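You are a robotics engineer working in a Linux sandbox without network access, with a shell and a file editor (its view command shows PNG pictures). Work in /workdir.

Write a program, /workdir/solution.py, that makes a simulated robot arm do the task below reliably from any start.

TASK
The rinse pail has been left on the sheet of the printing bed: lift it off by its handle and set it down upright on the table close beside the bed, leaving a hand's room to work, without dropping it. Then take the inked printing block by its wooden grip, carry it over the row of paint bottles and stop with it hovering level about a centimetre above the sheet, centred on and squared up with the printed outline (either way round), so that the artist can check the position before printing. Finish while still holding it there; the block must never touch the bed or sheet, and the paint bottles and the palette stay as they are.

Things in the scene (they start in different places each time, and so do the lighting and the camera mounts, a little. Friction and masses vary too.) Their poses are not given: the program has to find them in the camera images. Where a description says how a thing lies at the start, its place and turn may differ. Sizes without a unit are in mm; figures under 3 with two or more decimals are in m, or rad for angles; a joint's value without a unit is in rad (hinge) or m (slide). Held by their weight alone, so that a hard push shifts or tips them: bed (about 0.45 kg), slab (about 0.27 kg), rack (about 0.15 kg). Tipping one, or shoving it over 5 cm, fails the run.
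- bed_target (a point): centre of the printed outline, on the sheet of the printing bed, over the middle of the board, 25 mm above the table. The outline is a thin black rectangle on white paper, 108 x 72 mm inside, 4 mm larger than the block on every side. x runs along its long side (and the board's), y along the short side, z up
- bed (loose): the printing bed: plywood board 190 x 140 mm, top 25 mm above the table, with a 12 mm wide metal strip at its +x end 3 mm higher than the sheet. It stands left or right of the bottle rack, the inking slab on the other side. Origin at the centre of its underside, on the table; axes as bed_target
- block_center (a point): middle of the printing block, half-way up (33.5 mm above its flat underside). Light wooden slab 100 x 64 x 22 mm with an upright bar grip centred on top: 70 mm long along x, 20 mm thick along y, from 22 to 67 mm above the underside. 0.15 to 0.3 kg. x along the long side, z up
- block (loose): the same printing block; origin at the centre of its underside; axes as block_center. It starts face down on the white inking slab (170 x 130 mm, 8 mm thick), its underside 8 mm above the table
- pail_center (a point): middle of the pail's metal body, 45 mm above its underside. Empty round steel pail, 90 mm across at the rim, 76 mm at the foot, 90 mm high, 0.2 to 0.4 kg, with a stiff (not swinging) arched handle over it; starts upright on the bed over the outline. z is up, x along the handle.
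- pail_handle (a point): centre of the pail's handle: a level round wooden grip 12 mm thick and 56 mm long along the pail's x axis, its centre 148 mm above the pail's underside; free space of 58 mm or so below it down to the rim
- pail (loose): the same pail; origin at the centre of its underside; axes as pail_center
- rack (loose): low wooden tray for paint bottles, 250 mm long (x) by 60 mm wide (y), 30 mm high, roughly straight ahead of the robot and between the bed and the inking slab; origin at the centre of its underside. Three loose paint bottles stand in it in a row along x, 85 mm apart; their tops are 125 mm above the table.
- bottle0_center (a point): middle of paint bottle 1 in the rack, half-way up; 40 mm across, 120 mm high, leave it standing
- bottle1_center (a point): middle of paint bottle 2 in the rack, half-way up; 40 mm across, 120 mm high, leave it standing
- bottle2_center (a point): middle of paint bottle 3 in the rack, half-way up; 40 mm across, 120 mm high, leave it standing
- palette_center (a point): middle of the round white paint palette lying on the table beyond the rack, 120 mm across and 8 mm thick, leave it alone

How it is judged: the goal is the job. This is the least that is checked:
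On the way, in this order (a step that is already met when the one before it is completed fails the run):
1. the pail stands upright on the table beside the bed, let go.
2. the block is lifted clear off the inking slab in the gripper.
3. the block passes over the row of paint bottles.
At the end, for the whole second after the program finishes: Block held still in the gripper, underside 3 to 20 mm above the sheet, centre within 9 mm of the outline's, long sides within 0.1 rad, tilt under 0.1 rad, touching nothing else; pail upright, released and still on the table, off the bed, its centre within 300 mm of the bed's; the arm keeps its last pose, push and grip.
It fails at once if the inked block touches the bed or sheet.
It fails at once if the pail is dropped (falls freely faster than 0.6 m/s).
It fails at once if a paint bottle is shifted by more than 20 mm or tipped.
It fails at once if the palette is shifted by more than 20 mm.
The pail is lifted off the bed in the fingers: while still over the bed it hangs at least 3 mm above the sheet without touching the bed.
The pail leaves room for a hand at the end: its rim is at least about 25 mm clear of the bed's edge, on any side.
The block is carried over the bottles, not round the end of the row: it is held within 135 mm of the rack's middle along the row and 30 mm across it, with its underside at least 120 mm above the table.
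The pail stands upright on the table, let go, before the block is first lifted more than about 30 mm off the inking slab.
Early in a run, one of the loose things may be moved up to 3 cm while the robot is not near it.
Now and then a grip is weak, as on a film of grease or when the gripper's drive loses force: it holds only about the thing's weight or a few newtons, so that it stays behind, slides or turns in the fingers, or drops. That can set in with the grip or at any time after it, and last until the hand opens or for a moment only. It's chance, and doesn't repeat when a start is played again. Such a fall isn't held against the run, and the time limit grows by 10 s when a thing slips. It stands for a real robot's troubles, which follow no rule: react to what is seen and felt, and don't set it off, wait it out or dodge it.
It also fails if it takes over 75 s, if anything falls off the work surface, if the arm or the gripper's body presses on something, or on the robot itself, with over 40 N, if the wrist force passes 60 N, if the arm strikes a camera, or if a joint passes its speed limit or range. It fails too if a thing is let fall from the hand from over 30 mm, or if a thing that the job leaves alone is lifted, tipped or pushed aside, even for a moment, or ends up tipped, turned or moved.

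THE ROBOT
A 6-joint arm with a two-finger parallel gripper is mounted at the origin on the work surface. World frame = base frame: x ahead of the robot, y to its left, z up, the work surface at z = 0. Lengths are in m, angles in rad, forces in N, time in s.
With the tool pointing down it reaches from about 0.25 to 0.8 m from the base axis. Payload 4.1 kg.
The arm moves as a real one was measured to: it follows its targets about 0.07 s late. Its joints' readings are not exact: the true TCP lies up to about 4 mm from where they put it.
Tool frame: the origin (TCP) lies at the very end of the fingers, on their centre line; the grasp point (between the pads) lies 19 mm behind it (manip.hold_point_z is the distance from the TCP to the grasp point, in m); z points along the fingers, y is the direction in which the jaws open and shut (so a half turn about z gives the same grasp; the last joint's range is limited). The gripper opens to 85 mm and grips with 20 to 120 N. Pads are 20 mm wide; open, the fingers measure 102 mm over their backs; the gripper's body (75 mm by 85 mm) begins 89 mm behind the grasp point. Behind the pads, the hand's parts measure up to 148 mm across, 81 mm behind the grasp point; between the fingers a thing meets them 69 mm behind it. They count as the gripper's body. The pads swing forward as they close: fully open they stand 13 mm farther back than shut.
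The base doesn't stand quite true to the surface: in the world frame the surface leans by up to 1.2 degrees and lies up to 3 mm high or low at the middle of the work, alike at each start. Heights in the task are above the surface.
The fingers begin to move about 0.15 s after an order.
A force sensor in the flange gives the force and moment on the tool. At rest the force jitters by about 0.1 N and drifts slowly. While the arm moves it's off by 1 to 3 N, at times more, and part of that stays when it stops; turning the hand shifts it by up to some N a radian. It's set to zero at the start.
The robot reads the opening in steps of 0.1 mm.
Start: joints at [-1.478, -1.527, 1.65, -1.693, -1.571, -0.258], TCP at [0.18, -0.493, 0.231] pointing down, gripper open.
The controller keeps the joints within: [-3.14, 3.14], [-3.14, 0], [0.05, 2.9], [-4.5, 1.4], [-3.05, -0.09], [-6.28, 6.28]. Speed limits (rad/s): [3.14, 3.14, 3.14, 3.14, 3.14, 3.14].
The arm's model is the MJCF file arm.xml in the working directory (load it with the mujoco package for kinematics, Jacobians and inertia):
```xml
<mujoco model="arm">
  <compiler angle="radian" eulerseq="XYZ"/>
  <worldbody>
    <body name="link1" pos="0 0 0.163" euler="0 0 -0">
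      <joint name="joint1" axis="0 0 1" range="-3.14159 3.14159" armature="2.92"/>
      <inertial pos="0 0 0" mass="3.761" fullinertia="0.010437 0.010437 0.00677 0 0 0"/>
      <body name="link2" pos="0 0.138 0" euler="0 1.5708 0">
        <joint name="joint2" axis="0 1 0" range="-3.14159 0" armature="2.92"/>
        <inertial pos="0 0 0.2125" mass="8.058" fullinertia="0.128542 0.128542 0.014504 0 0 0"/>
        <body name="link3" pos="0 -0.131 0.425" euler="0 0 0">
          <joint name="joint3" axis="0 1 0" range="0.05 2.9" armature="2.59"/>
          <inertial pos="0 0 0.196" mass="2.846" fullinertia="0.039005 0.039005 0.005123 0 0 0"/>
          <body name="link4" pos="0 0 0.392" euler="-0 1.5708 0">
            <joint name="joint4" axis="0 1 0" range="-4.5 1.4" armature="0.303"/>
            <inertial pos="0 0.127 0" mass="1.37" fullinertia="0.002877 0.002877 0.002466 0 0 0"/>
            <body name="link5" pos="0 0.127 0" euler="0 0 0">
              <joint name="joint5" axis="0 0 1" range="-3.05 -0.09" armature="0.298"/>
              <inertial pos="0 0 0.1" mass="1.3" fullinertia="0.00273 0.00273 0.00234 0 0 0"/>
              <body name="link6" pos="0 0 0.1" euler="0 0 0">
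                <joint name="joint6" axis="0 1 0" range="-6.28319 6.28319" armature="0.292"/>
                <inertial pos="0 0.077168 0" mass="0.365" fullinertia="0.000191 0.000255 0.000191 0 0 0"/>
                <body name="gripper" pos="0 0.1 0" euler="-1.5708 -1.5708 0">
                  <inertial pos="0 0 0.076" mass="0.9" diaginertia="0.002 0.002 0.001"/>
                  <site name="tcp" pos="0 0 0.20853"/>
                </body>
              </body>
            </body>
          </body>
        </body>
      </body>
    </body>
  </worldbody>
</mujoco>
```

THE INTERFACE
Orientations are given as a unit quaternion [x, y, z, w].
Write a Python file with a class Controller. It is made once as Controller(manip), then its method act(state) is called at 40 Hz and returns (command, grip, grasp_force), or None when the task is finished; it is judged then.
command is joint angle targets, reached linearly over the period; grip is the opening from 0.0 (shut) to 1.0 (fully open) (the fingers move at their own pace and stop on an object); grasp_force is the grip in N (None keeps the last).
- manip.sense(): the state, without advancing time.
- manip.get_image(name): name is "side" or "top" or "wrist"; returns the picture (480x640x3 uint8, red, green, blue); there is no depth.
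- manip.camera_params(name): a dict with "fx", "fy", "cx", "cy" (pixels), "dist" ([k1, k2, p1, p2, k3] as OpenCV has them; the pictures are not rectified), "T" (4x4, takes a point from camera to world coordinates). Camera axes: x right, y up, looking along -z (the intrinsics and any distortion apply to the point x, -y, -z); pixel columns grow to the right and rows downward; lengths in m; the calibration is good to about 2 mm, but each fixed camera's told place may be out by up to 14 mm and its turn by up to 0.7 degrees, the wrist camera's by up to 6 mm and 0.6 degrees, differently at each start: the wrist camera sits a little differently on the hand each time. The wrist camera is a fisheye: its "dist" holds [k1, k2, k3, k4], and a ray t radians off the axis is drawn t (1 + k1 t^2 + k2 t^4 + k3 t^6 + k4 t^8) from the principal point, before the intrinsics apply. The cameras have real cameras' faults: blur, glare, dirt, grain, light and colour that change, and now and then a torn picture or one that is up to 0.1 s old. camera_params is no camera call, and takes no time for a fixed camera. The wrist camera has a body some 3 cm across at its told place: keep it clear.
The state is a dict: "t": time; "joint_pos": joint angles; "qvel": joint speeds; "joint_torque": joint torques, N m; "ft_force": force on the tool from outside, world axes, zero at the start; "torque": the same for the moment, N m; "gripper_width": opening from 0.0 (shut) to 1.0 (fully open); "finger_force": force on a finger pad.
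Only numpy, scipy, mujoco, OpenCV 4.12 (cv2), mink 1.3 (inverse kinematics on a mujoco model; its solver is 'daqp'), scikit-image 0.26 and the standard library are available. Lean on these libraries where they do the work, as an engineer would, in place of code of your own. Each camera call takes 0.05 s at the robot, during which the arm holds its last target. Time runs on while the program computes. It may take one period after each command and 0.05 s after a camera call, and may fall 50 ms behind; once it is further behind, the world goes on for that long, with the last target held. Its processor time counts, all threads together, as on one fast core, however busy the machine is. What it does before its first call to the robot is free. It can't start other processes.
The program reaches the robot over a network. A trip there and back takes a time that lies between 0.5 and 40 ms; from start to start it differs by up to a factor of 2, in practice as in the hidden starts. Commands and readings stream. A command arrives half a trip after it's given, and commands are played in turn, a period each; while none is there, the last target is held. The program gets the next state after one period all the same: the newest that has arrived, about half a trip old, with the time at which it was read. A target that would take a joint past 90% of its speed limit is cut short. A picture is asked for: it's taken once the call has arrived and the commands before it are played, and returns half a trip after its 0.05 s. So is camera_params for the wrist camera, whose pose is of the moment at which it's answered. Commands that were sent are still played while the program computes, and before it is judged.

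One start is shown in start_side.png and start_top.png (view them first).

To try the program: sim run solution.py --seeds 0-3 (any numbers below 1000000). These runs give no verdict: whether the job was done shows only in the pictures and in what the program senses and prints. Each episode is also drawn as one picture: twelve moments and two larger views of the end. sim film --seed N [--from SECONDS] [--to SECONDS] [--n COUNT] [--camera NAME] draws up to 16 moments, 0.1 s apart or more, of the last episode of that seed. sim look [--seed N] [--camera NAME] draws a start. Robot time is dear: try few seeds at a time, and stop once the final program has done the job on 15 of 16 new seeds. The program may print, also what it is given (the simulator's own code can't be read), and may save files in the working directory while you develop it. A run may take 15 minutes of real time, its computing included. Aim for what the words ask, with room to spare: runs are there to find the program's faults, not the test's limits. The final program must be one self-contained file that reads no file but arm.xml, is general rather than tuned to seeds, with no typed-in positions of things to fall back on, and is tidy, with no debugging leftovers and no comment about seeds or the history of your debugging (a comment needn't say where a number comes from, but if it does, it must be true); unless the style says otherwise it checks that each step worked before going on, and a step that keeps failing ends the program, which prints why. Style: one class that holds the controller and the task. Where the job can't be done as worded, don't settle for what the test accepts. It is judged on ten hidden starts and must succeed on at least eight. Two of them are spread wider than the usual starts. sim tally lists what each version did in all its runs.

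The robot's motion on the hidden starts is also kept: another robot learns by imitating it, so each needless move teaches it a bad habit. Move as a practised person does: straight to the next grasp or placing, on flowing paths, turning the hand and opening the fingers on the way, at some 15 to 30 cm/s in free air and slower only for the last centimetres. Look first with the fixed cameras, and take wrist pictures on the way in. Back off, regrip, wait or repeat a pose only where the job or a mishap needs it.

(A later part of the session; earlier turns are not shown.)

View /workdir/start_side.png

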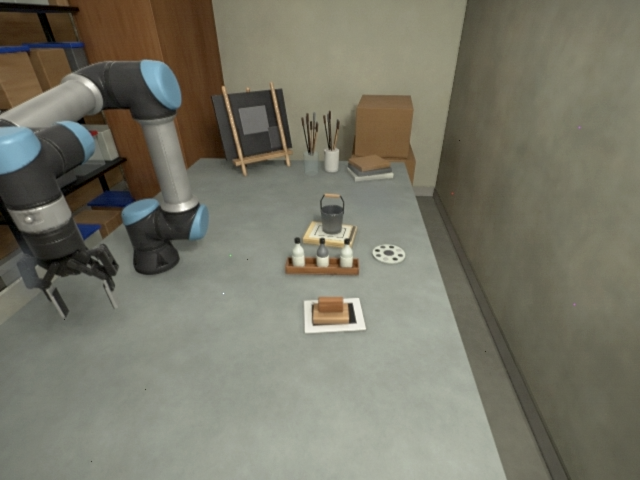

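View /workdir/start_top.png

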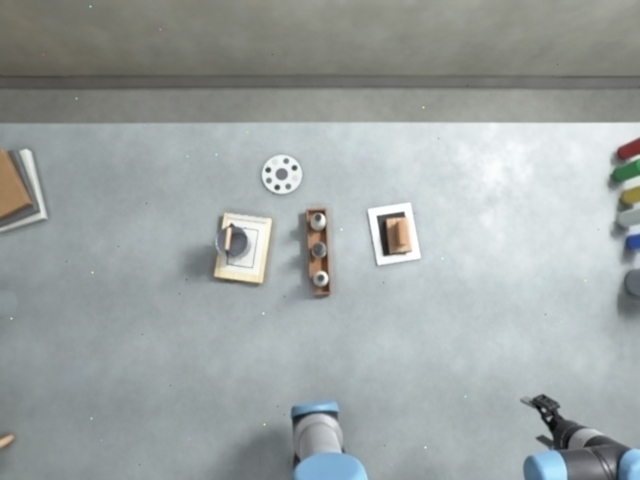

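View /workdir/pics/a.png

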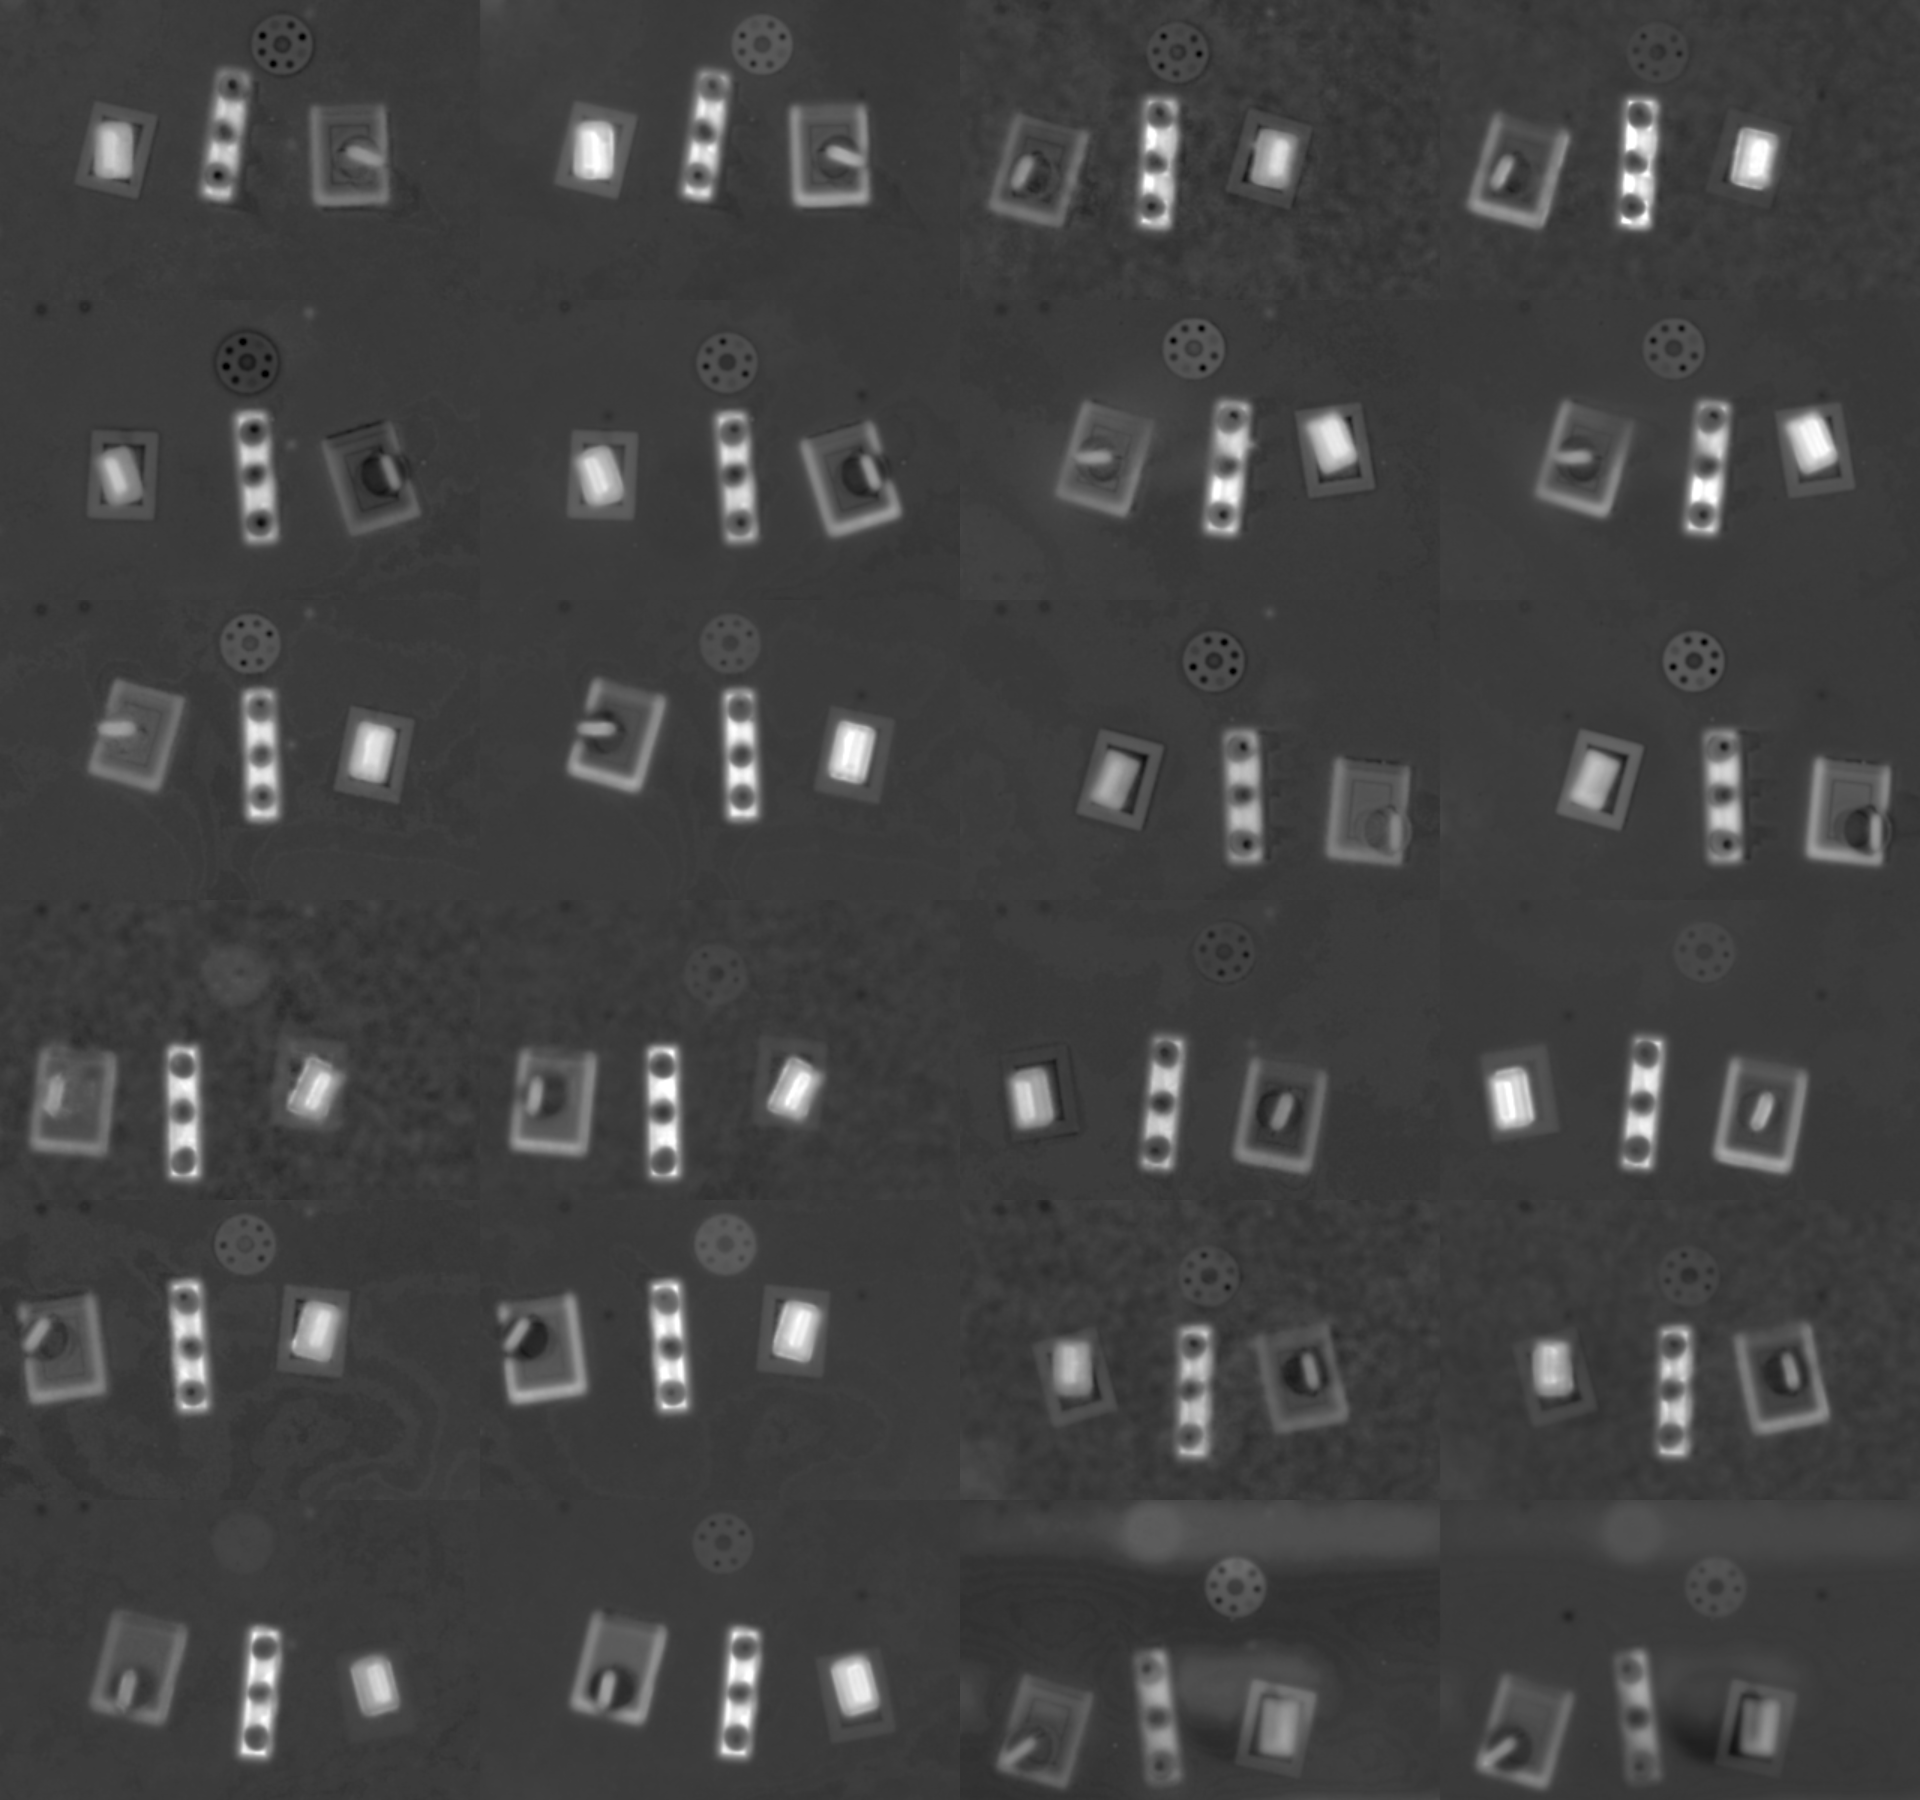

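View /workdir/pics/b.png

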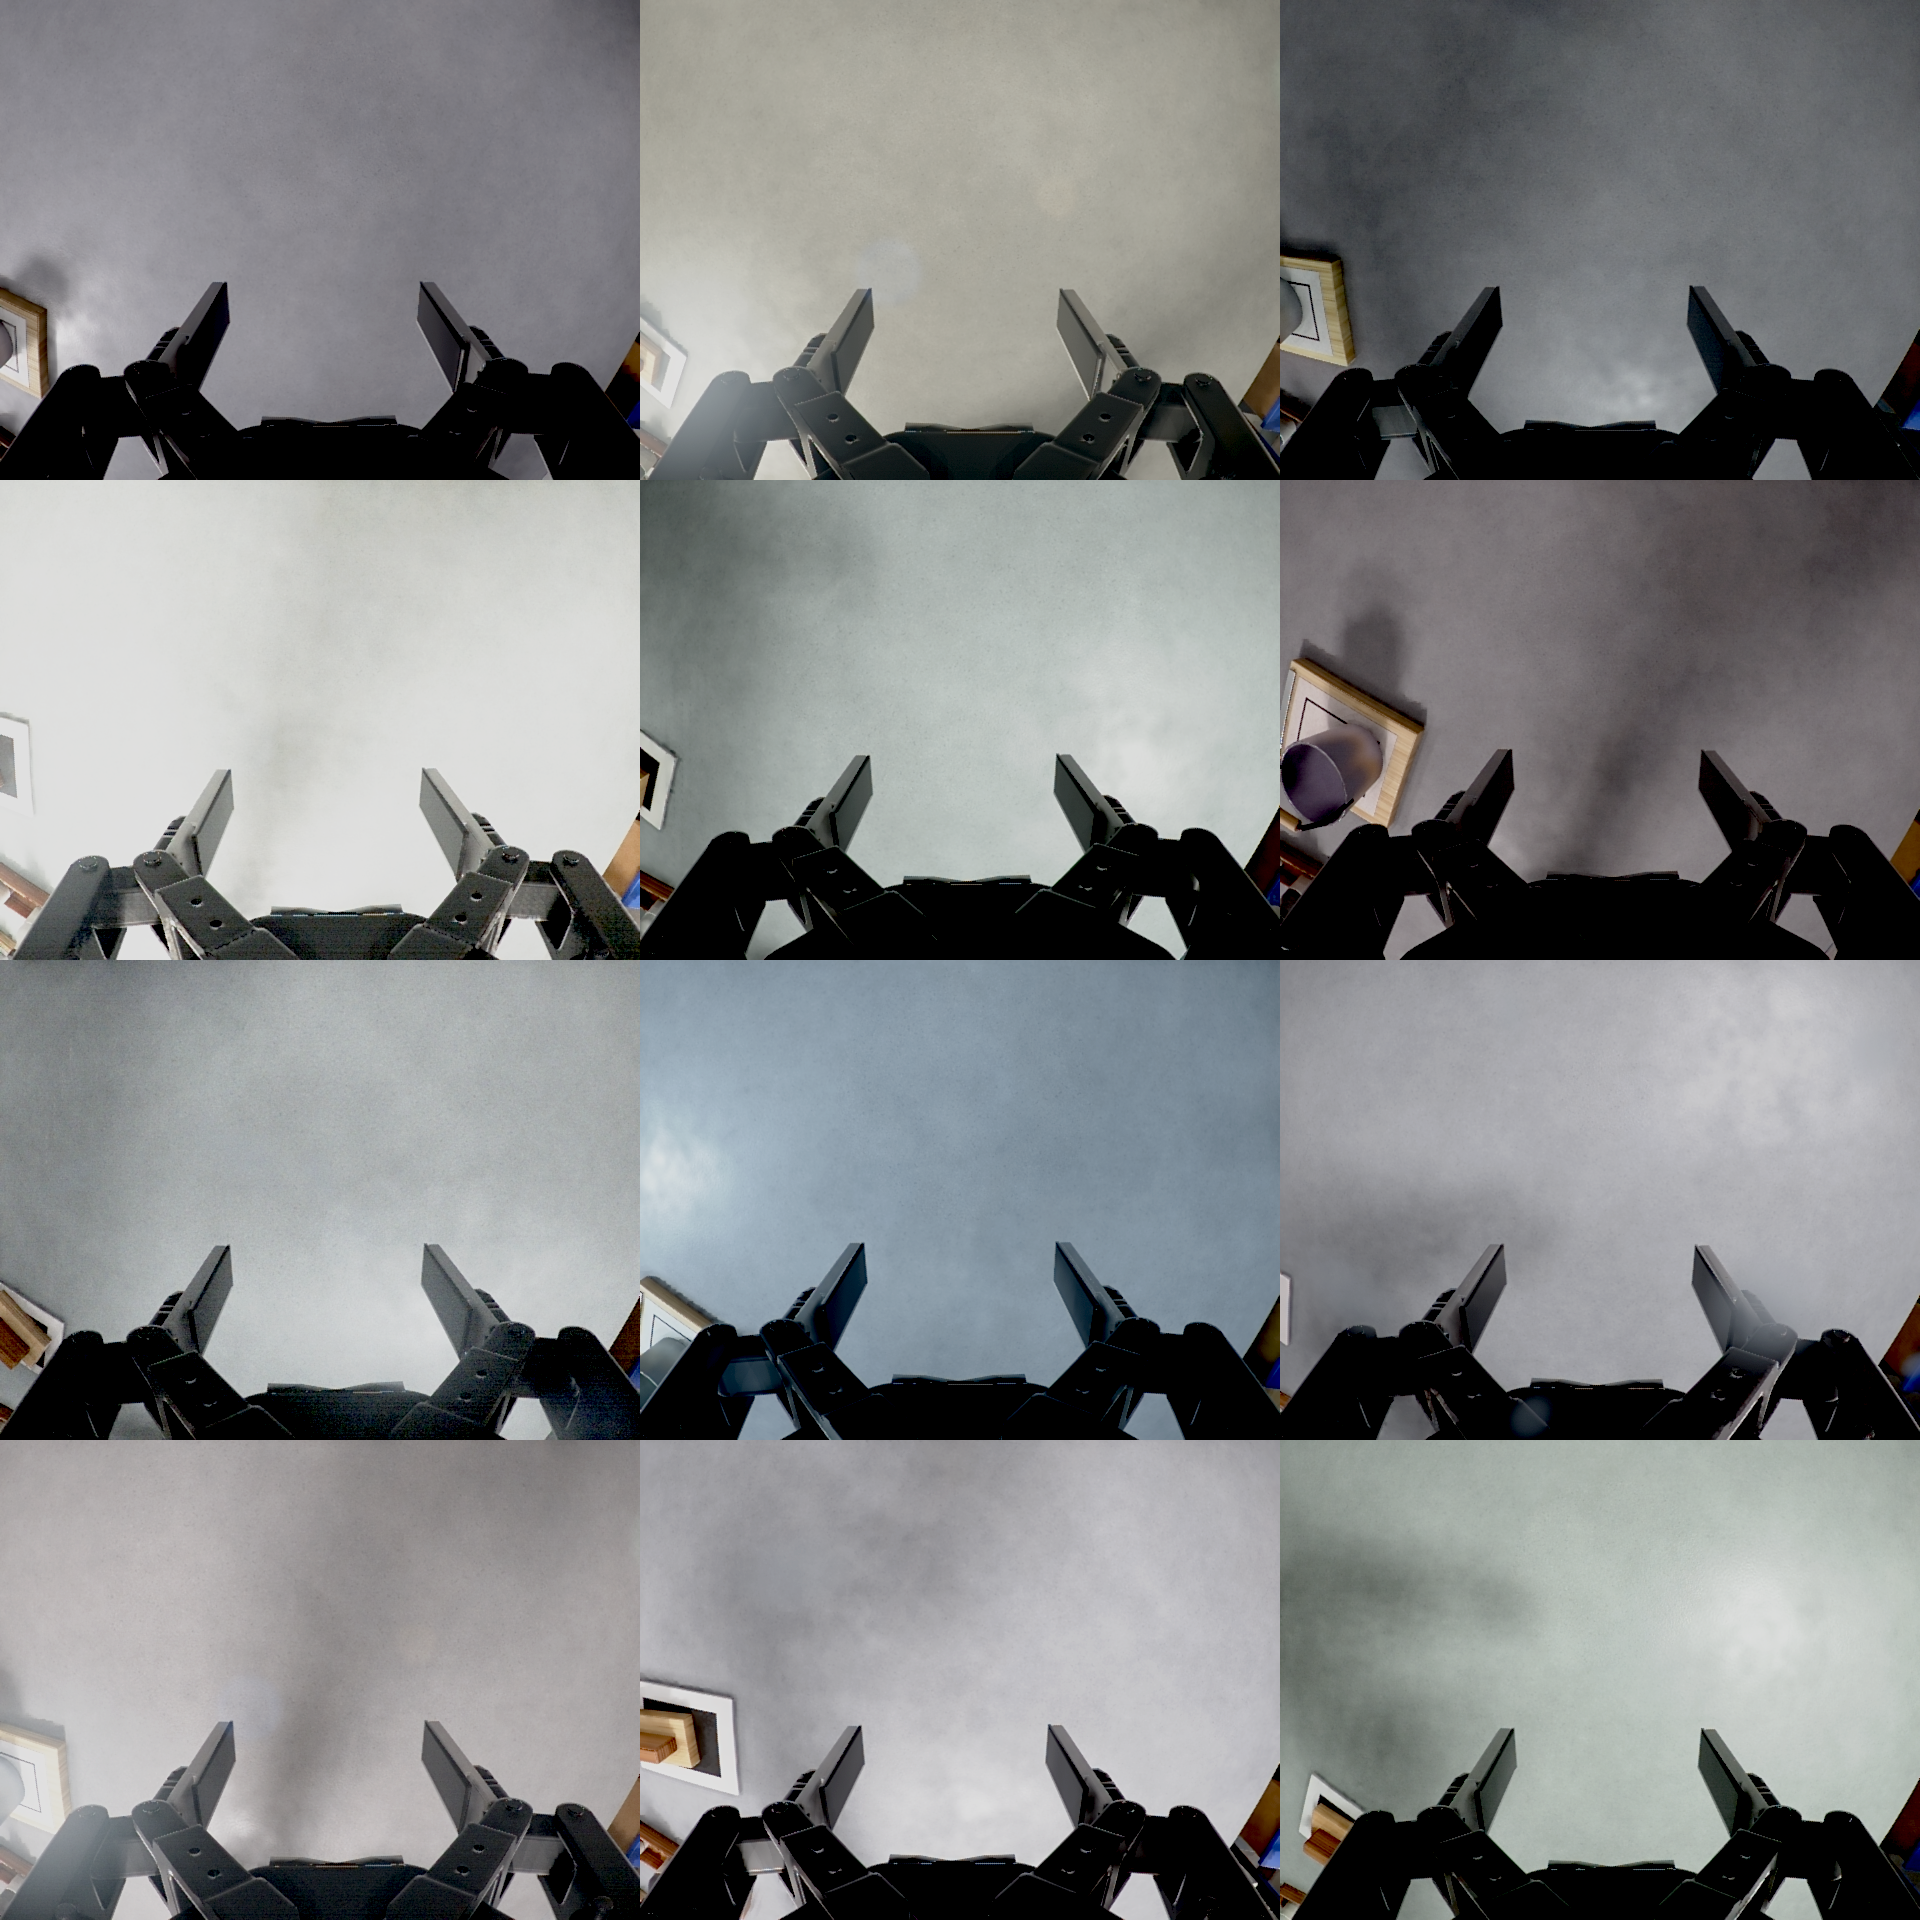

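```bash
cd /workdir; cat > dev/lib0.py <<'E'
import cv2,numpy as np
from types import SimpleNamespace as NS
def project(cam,P):
    p=(P-cam['T'][:3,3])@cam['T'][:3,:3]*[1,-1,-1]
    x,y,z=p[...,0],p[...,1],np.maximum(p[...,2],1e-3)
    r=np.hypot(x,y)+1e-9;k=cam['dist']
    if len(k)==4:
        t=np.arctan2(r,z);s=t*np.polyval([*k[::-1],1],t*t)/r
    else:
        s=np.polyval([k[4],k[1],k[0],1],(r/z)**2)/z
    return np.stack([cam['fx']*s*x+cam['cx'],cam['fy']*s*y+cam['cy']],-1)
def feats(img):
    L=np.log(cv2.GaussianBlur(img.astype(np.float32),(0,0),.7)+12)
    return dict(warm=L[...,0]-L[...,2],red=L[...,0]-L[...,1],lum=L[...,1].copy())
def plan(cam,F,c,half,z,res):
    xs=np.arange(-round(half[0]/res),round(half[0]/res)+1)*res+c[0];ys=np.arange(-round(half[1]/res),round(half[1]/res)+1)*res+c[1]
    X,Y=np.meshgrid(xs,ys)
    uv=project(cam,np.stack([X,Y,np.full_like(X,z)],-1)).astype(np.float32)
    return cv2.remap(F,uv,None,cv2.INTER_LINEAR,borderMode=cv2.BORDER_REPLICATE),xs,ys
def stencil(shapes,rad,yaw,res):
    n=round(rad/res);g=np.arange(-n,n+1,dtype=np.float32)*res;X,Y=np.meshgrid(g,g)
    u=X*np.cos(yaw)+Y*np.sin(yaw);v=-X*np.sin(yaw)+Y*np.cos(yaw)
    def cover(x,hx,hy):
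        d=np.hypot(u-x,v)-hx if hy is None else np.maximum(abs(u-x)-hx,abs(v)-hy)
        return np.clip(.5-d/(1.5*res),0,1)
    m=cover(*shapes[0][:3]);t=np.zeros_like(m)
    for x,hx,hy,val in shapes[1:]:
        t+=(val-t)*cover(x,hx,hy)
    t=(t-(t*m).sum()/m.sum())*m
    return (t/np.linalg.norm(t)).astype(np.float32),m.astype(np.float32)
def search(cam,F,layers,c,half,yaws,res):
    best=(-9,);pl=[]
    for ch,z,w,sh in layers:
        I,xs,ys=plan(cam,F[ch],c,half,z,res);pl.append(I-I.mean())
    for a in yaws:
        S=0
        for I,(ch,z,w,sh) in zip(pl,layers):
            rad=np.hypot(sh[0][1],sh[0][2] or 0)
            t,m=stencil(sh,rad,a,res)
            n=m.sum();f=lambda I,k:cv2.filter2D(I,-1,k,borderType=cv2.BORDER_REPLICATE)
            var=f(I*I,m)-f(I,m)**2/n
            S=S+w*f(I,t)/np.sqrt(np.maximum(var,0)+n*.03**2)
        _,v,_,(i,j)=cv2.minMaxLoc(S.astype(np.float32))
        if v>best[0]:best=(v,xs[i],ys[j],a)
    return best
RACK=[('warm',.025,1,[(0,.145,.05,0),(0,.125,.03,1),(0,.02,None,.2),(.085,.02,None,.2),(-.085,.02,None,.2)])]
BLOCK=[('warm',.035,1,[(0,.07,.052,0),(0,.05,.032,1)])]
BED=[('warm',.025,1,[(0,.115,.09,0),(0,.095,.07,1),(0,.075,.055,.2),(.089,.006,.07,.3)])]
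PAIL=[('red',.173,.6,[(0,.04,.02,0),(0,.028,.006,1)]),('lum',.115,.4,[(0,.058,None,0),(0,.045,None,-1)])]
E
cat > dev/t1.py <<'E'
import sys;sys.path.insert(0,'dev')
from lib0 import *
import pickle,glob,time
cv2.setNumThreads(1)
A=[]
for f in sorted(glob.glob('data/cap*')):
    d=pickle.load(open(f,'rb'));cam=d['top_p'];img=d['top'][0];t=time.time();F=feats(img)
    r=search(cam,F,RACK,(.55,0),(.32,.3),np.arange(-.7,.71,.1),.006)
    k=search(cam,F,BLOCK,(.55,0),(.32,.55),np.arange(-1.57,1.57,.15),.006)
    b=search(cam,F,BED,(.55,0),(.32,.55),np.arange(-1.57,1.57,.1),.006)
    p=search(cam,F,PAIL,b[1:3],(.11,.11),np.arange(-1.57,1.57,.13),.003)
    print(np.round([*r,*k,*b,*p],2).tolist(),round(time.time()-t,2))
    I=cv2.resize(img,None,fx=2,fy=2,interpolation=cv2.INTER_CUBIC)
    for o,hx,hy,z in [(r,.125,.03,.03),(k,.05,.032,.03),(b,.095,.07,.025),(p,.028,.006,.173)]:
        c,s=np.cos(o[3]),np.sin(o[3]);P=np.array([[o[1]+c*u*hx-s*v*hy,o[2]+s*u*hx+c*v*hy,z] for u,v in [(1,1),(1,-1),(-1,-1),(-1,1)]])
        cv2.polylines(I,[np.int32(project(cam,P)*2+.5)],True,(0,255,0))
    A.append(I[320:720,320:960])
def tile(A,n): return np.vstack([np.hstack(A[i:i+n]) for i in range(0,len(A),n)])
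cv2.imwrite('pics/a.png',tile(A,3)[...,::-1])
# finger model
import mujoco
m=mujoco.MjModel.from_xml_path('arm.xml');dd=mujoco.MjData(m)
M=0
for f in sorted(glob.glob('data/cap*')):
    d=pickle.load(open(f,'rb'));g=d['wrist'][0].mean(2);M=M+np.clip(g/np.median(g[250:350,260:380]),0,1)/12
dd.qpos[:]=d['st']['joint_pos'];mujoco.mj_kinematics(m,dd)
T=np.eye(4);T[:3,:3]=dd.site_xmat[0].reshape(3,3);T[:3,3]=dd.site_xpos[0]
cam=dict(d['wrist_p']);cam['T']=np.linalg.inv(T)@cam['T']
out=[]
for I in [cv2.cvtColor((M*255).astype(np.uint8),cv2.COLOR_GRAY2BGR),d['wrist'][0]]:
  I=cv2.resize(I,None,fx=4,fy=4,interpolation=cv2.INTER_CUBIC)
  for s in(1,-1):
    P=np.array([[.011,s*.05,-.05],[.011,s*.05,-.013],[.011,s*.0425,-.013],[-.011,s*.0425,-.013],[-.011,s*.0425,-.05]])
    cv2.polylines(I,[np.int32(project(cam,P)*4+2)],False,(0,255,0))
  out.append(I[1040:1840,400:2200])
cv2.imwrite('pics/b.png',np.vstack(out))
E
python dev/t1.py
```

View /workdir/pics/a.png

View /workdir/pics/b.png

```text
[0.85, 0.59, 0.05, -0.1, 0.93, 0.55, 0.26, -0.07, 0.7, 0.56, -0.19, 0.03, 0.64, 0.55, -0.19, 1.29] 0.29
[0.83, 0.57, 0.08, -0.0, 0.9, 0.57, -0.14, -0.22, 0.6, 0.54, 0.31, -0.27, 0.69, 0.54, 0.31, -0.4] 0.29
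[0.84, 0.52, 0.0, 0.1, 0.93, 0.53, 0.26, 0.23, 0.61, 0.51, -0.22, 0.23, 0.63, 0.52, -0.23, 0.38] 0.29
[0.81, 0.56, -0.05, -0.1, 0.94, 0.6, -0.25, 0.38, 0.65, 0.57, 0.19, -0.27, 0.69, 0.57, 0.18, -1.57] 0.29
[0.85, 0.57, -0.01, -0.0, 0.93, 0.58, -0.23, -0.22, 0.68, 0.6, 0.23, -0.27, 0.64, 0.6, 0.23, -1.57] 0.29
[0.84, 0.48, -0.08, -0.0, 0.91, 0.51, 0.17, -0.37, 0.76, 0.45, -0.31, -0.17, 0.57, 0.42, -0.32, -0.14] 0.29
[0.86, 0.46, 0.1, -0.0, 0.9, 0.51, -0.14, -0.37, 0.69, 0.48, 0.31, -0.07, 0.58, 0.49, 0.31, -0.27] 0.28
[0.85, 0.48, 0.09, -0.1, 0.92, 0.48, 0.34, 0.23, 0.68, 0.46, -0.13, -0.17, 0.72, 0.47, -0.12, -0.4] 0.27
[0.88, 0.59, 0.08, 0.1, 0.92, 0.62, -0.16, -0.22, 0.69, 0.57, 0.33, 0.13, 0.58, 0.59, 0.34, -0.53] 0.27
[0.84, 0.52, 0.03, -0.1, 0.93, 0.57, 0.26, 0.08, 0.6, 0.54, -0.18, 0.13, 0.73, 0.54, -0.17, 0.12] 0.27
[0.88, 0.47, -0.04, -0.1, 0.92, 0.49, -0.26, 0.23, 0.63, 0.51, 0.2, -0.17, 0.64, 0.48, 0.2, -0.14] 0.27
[0.77, 0.44, 0.11, 0.1, 0.82, 0.42, -0.13, -0.07, 0.6, 0.41, 0.32, -0.27, 0.55, 0.38, 0.33, -0.92] 0.27
```

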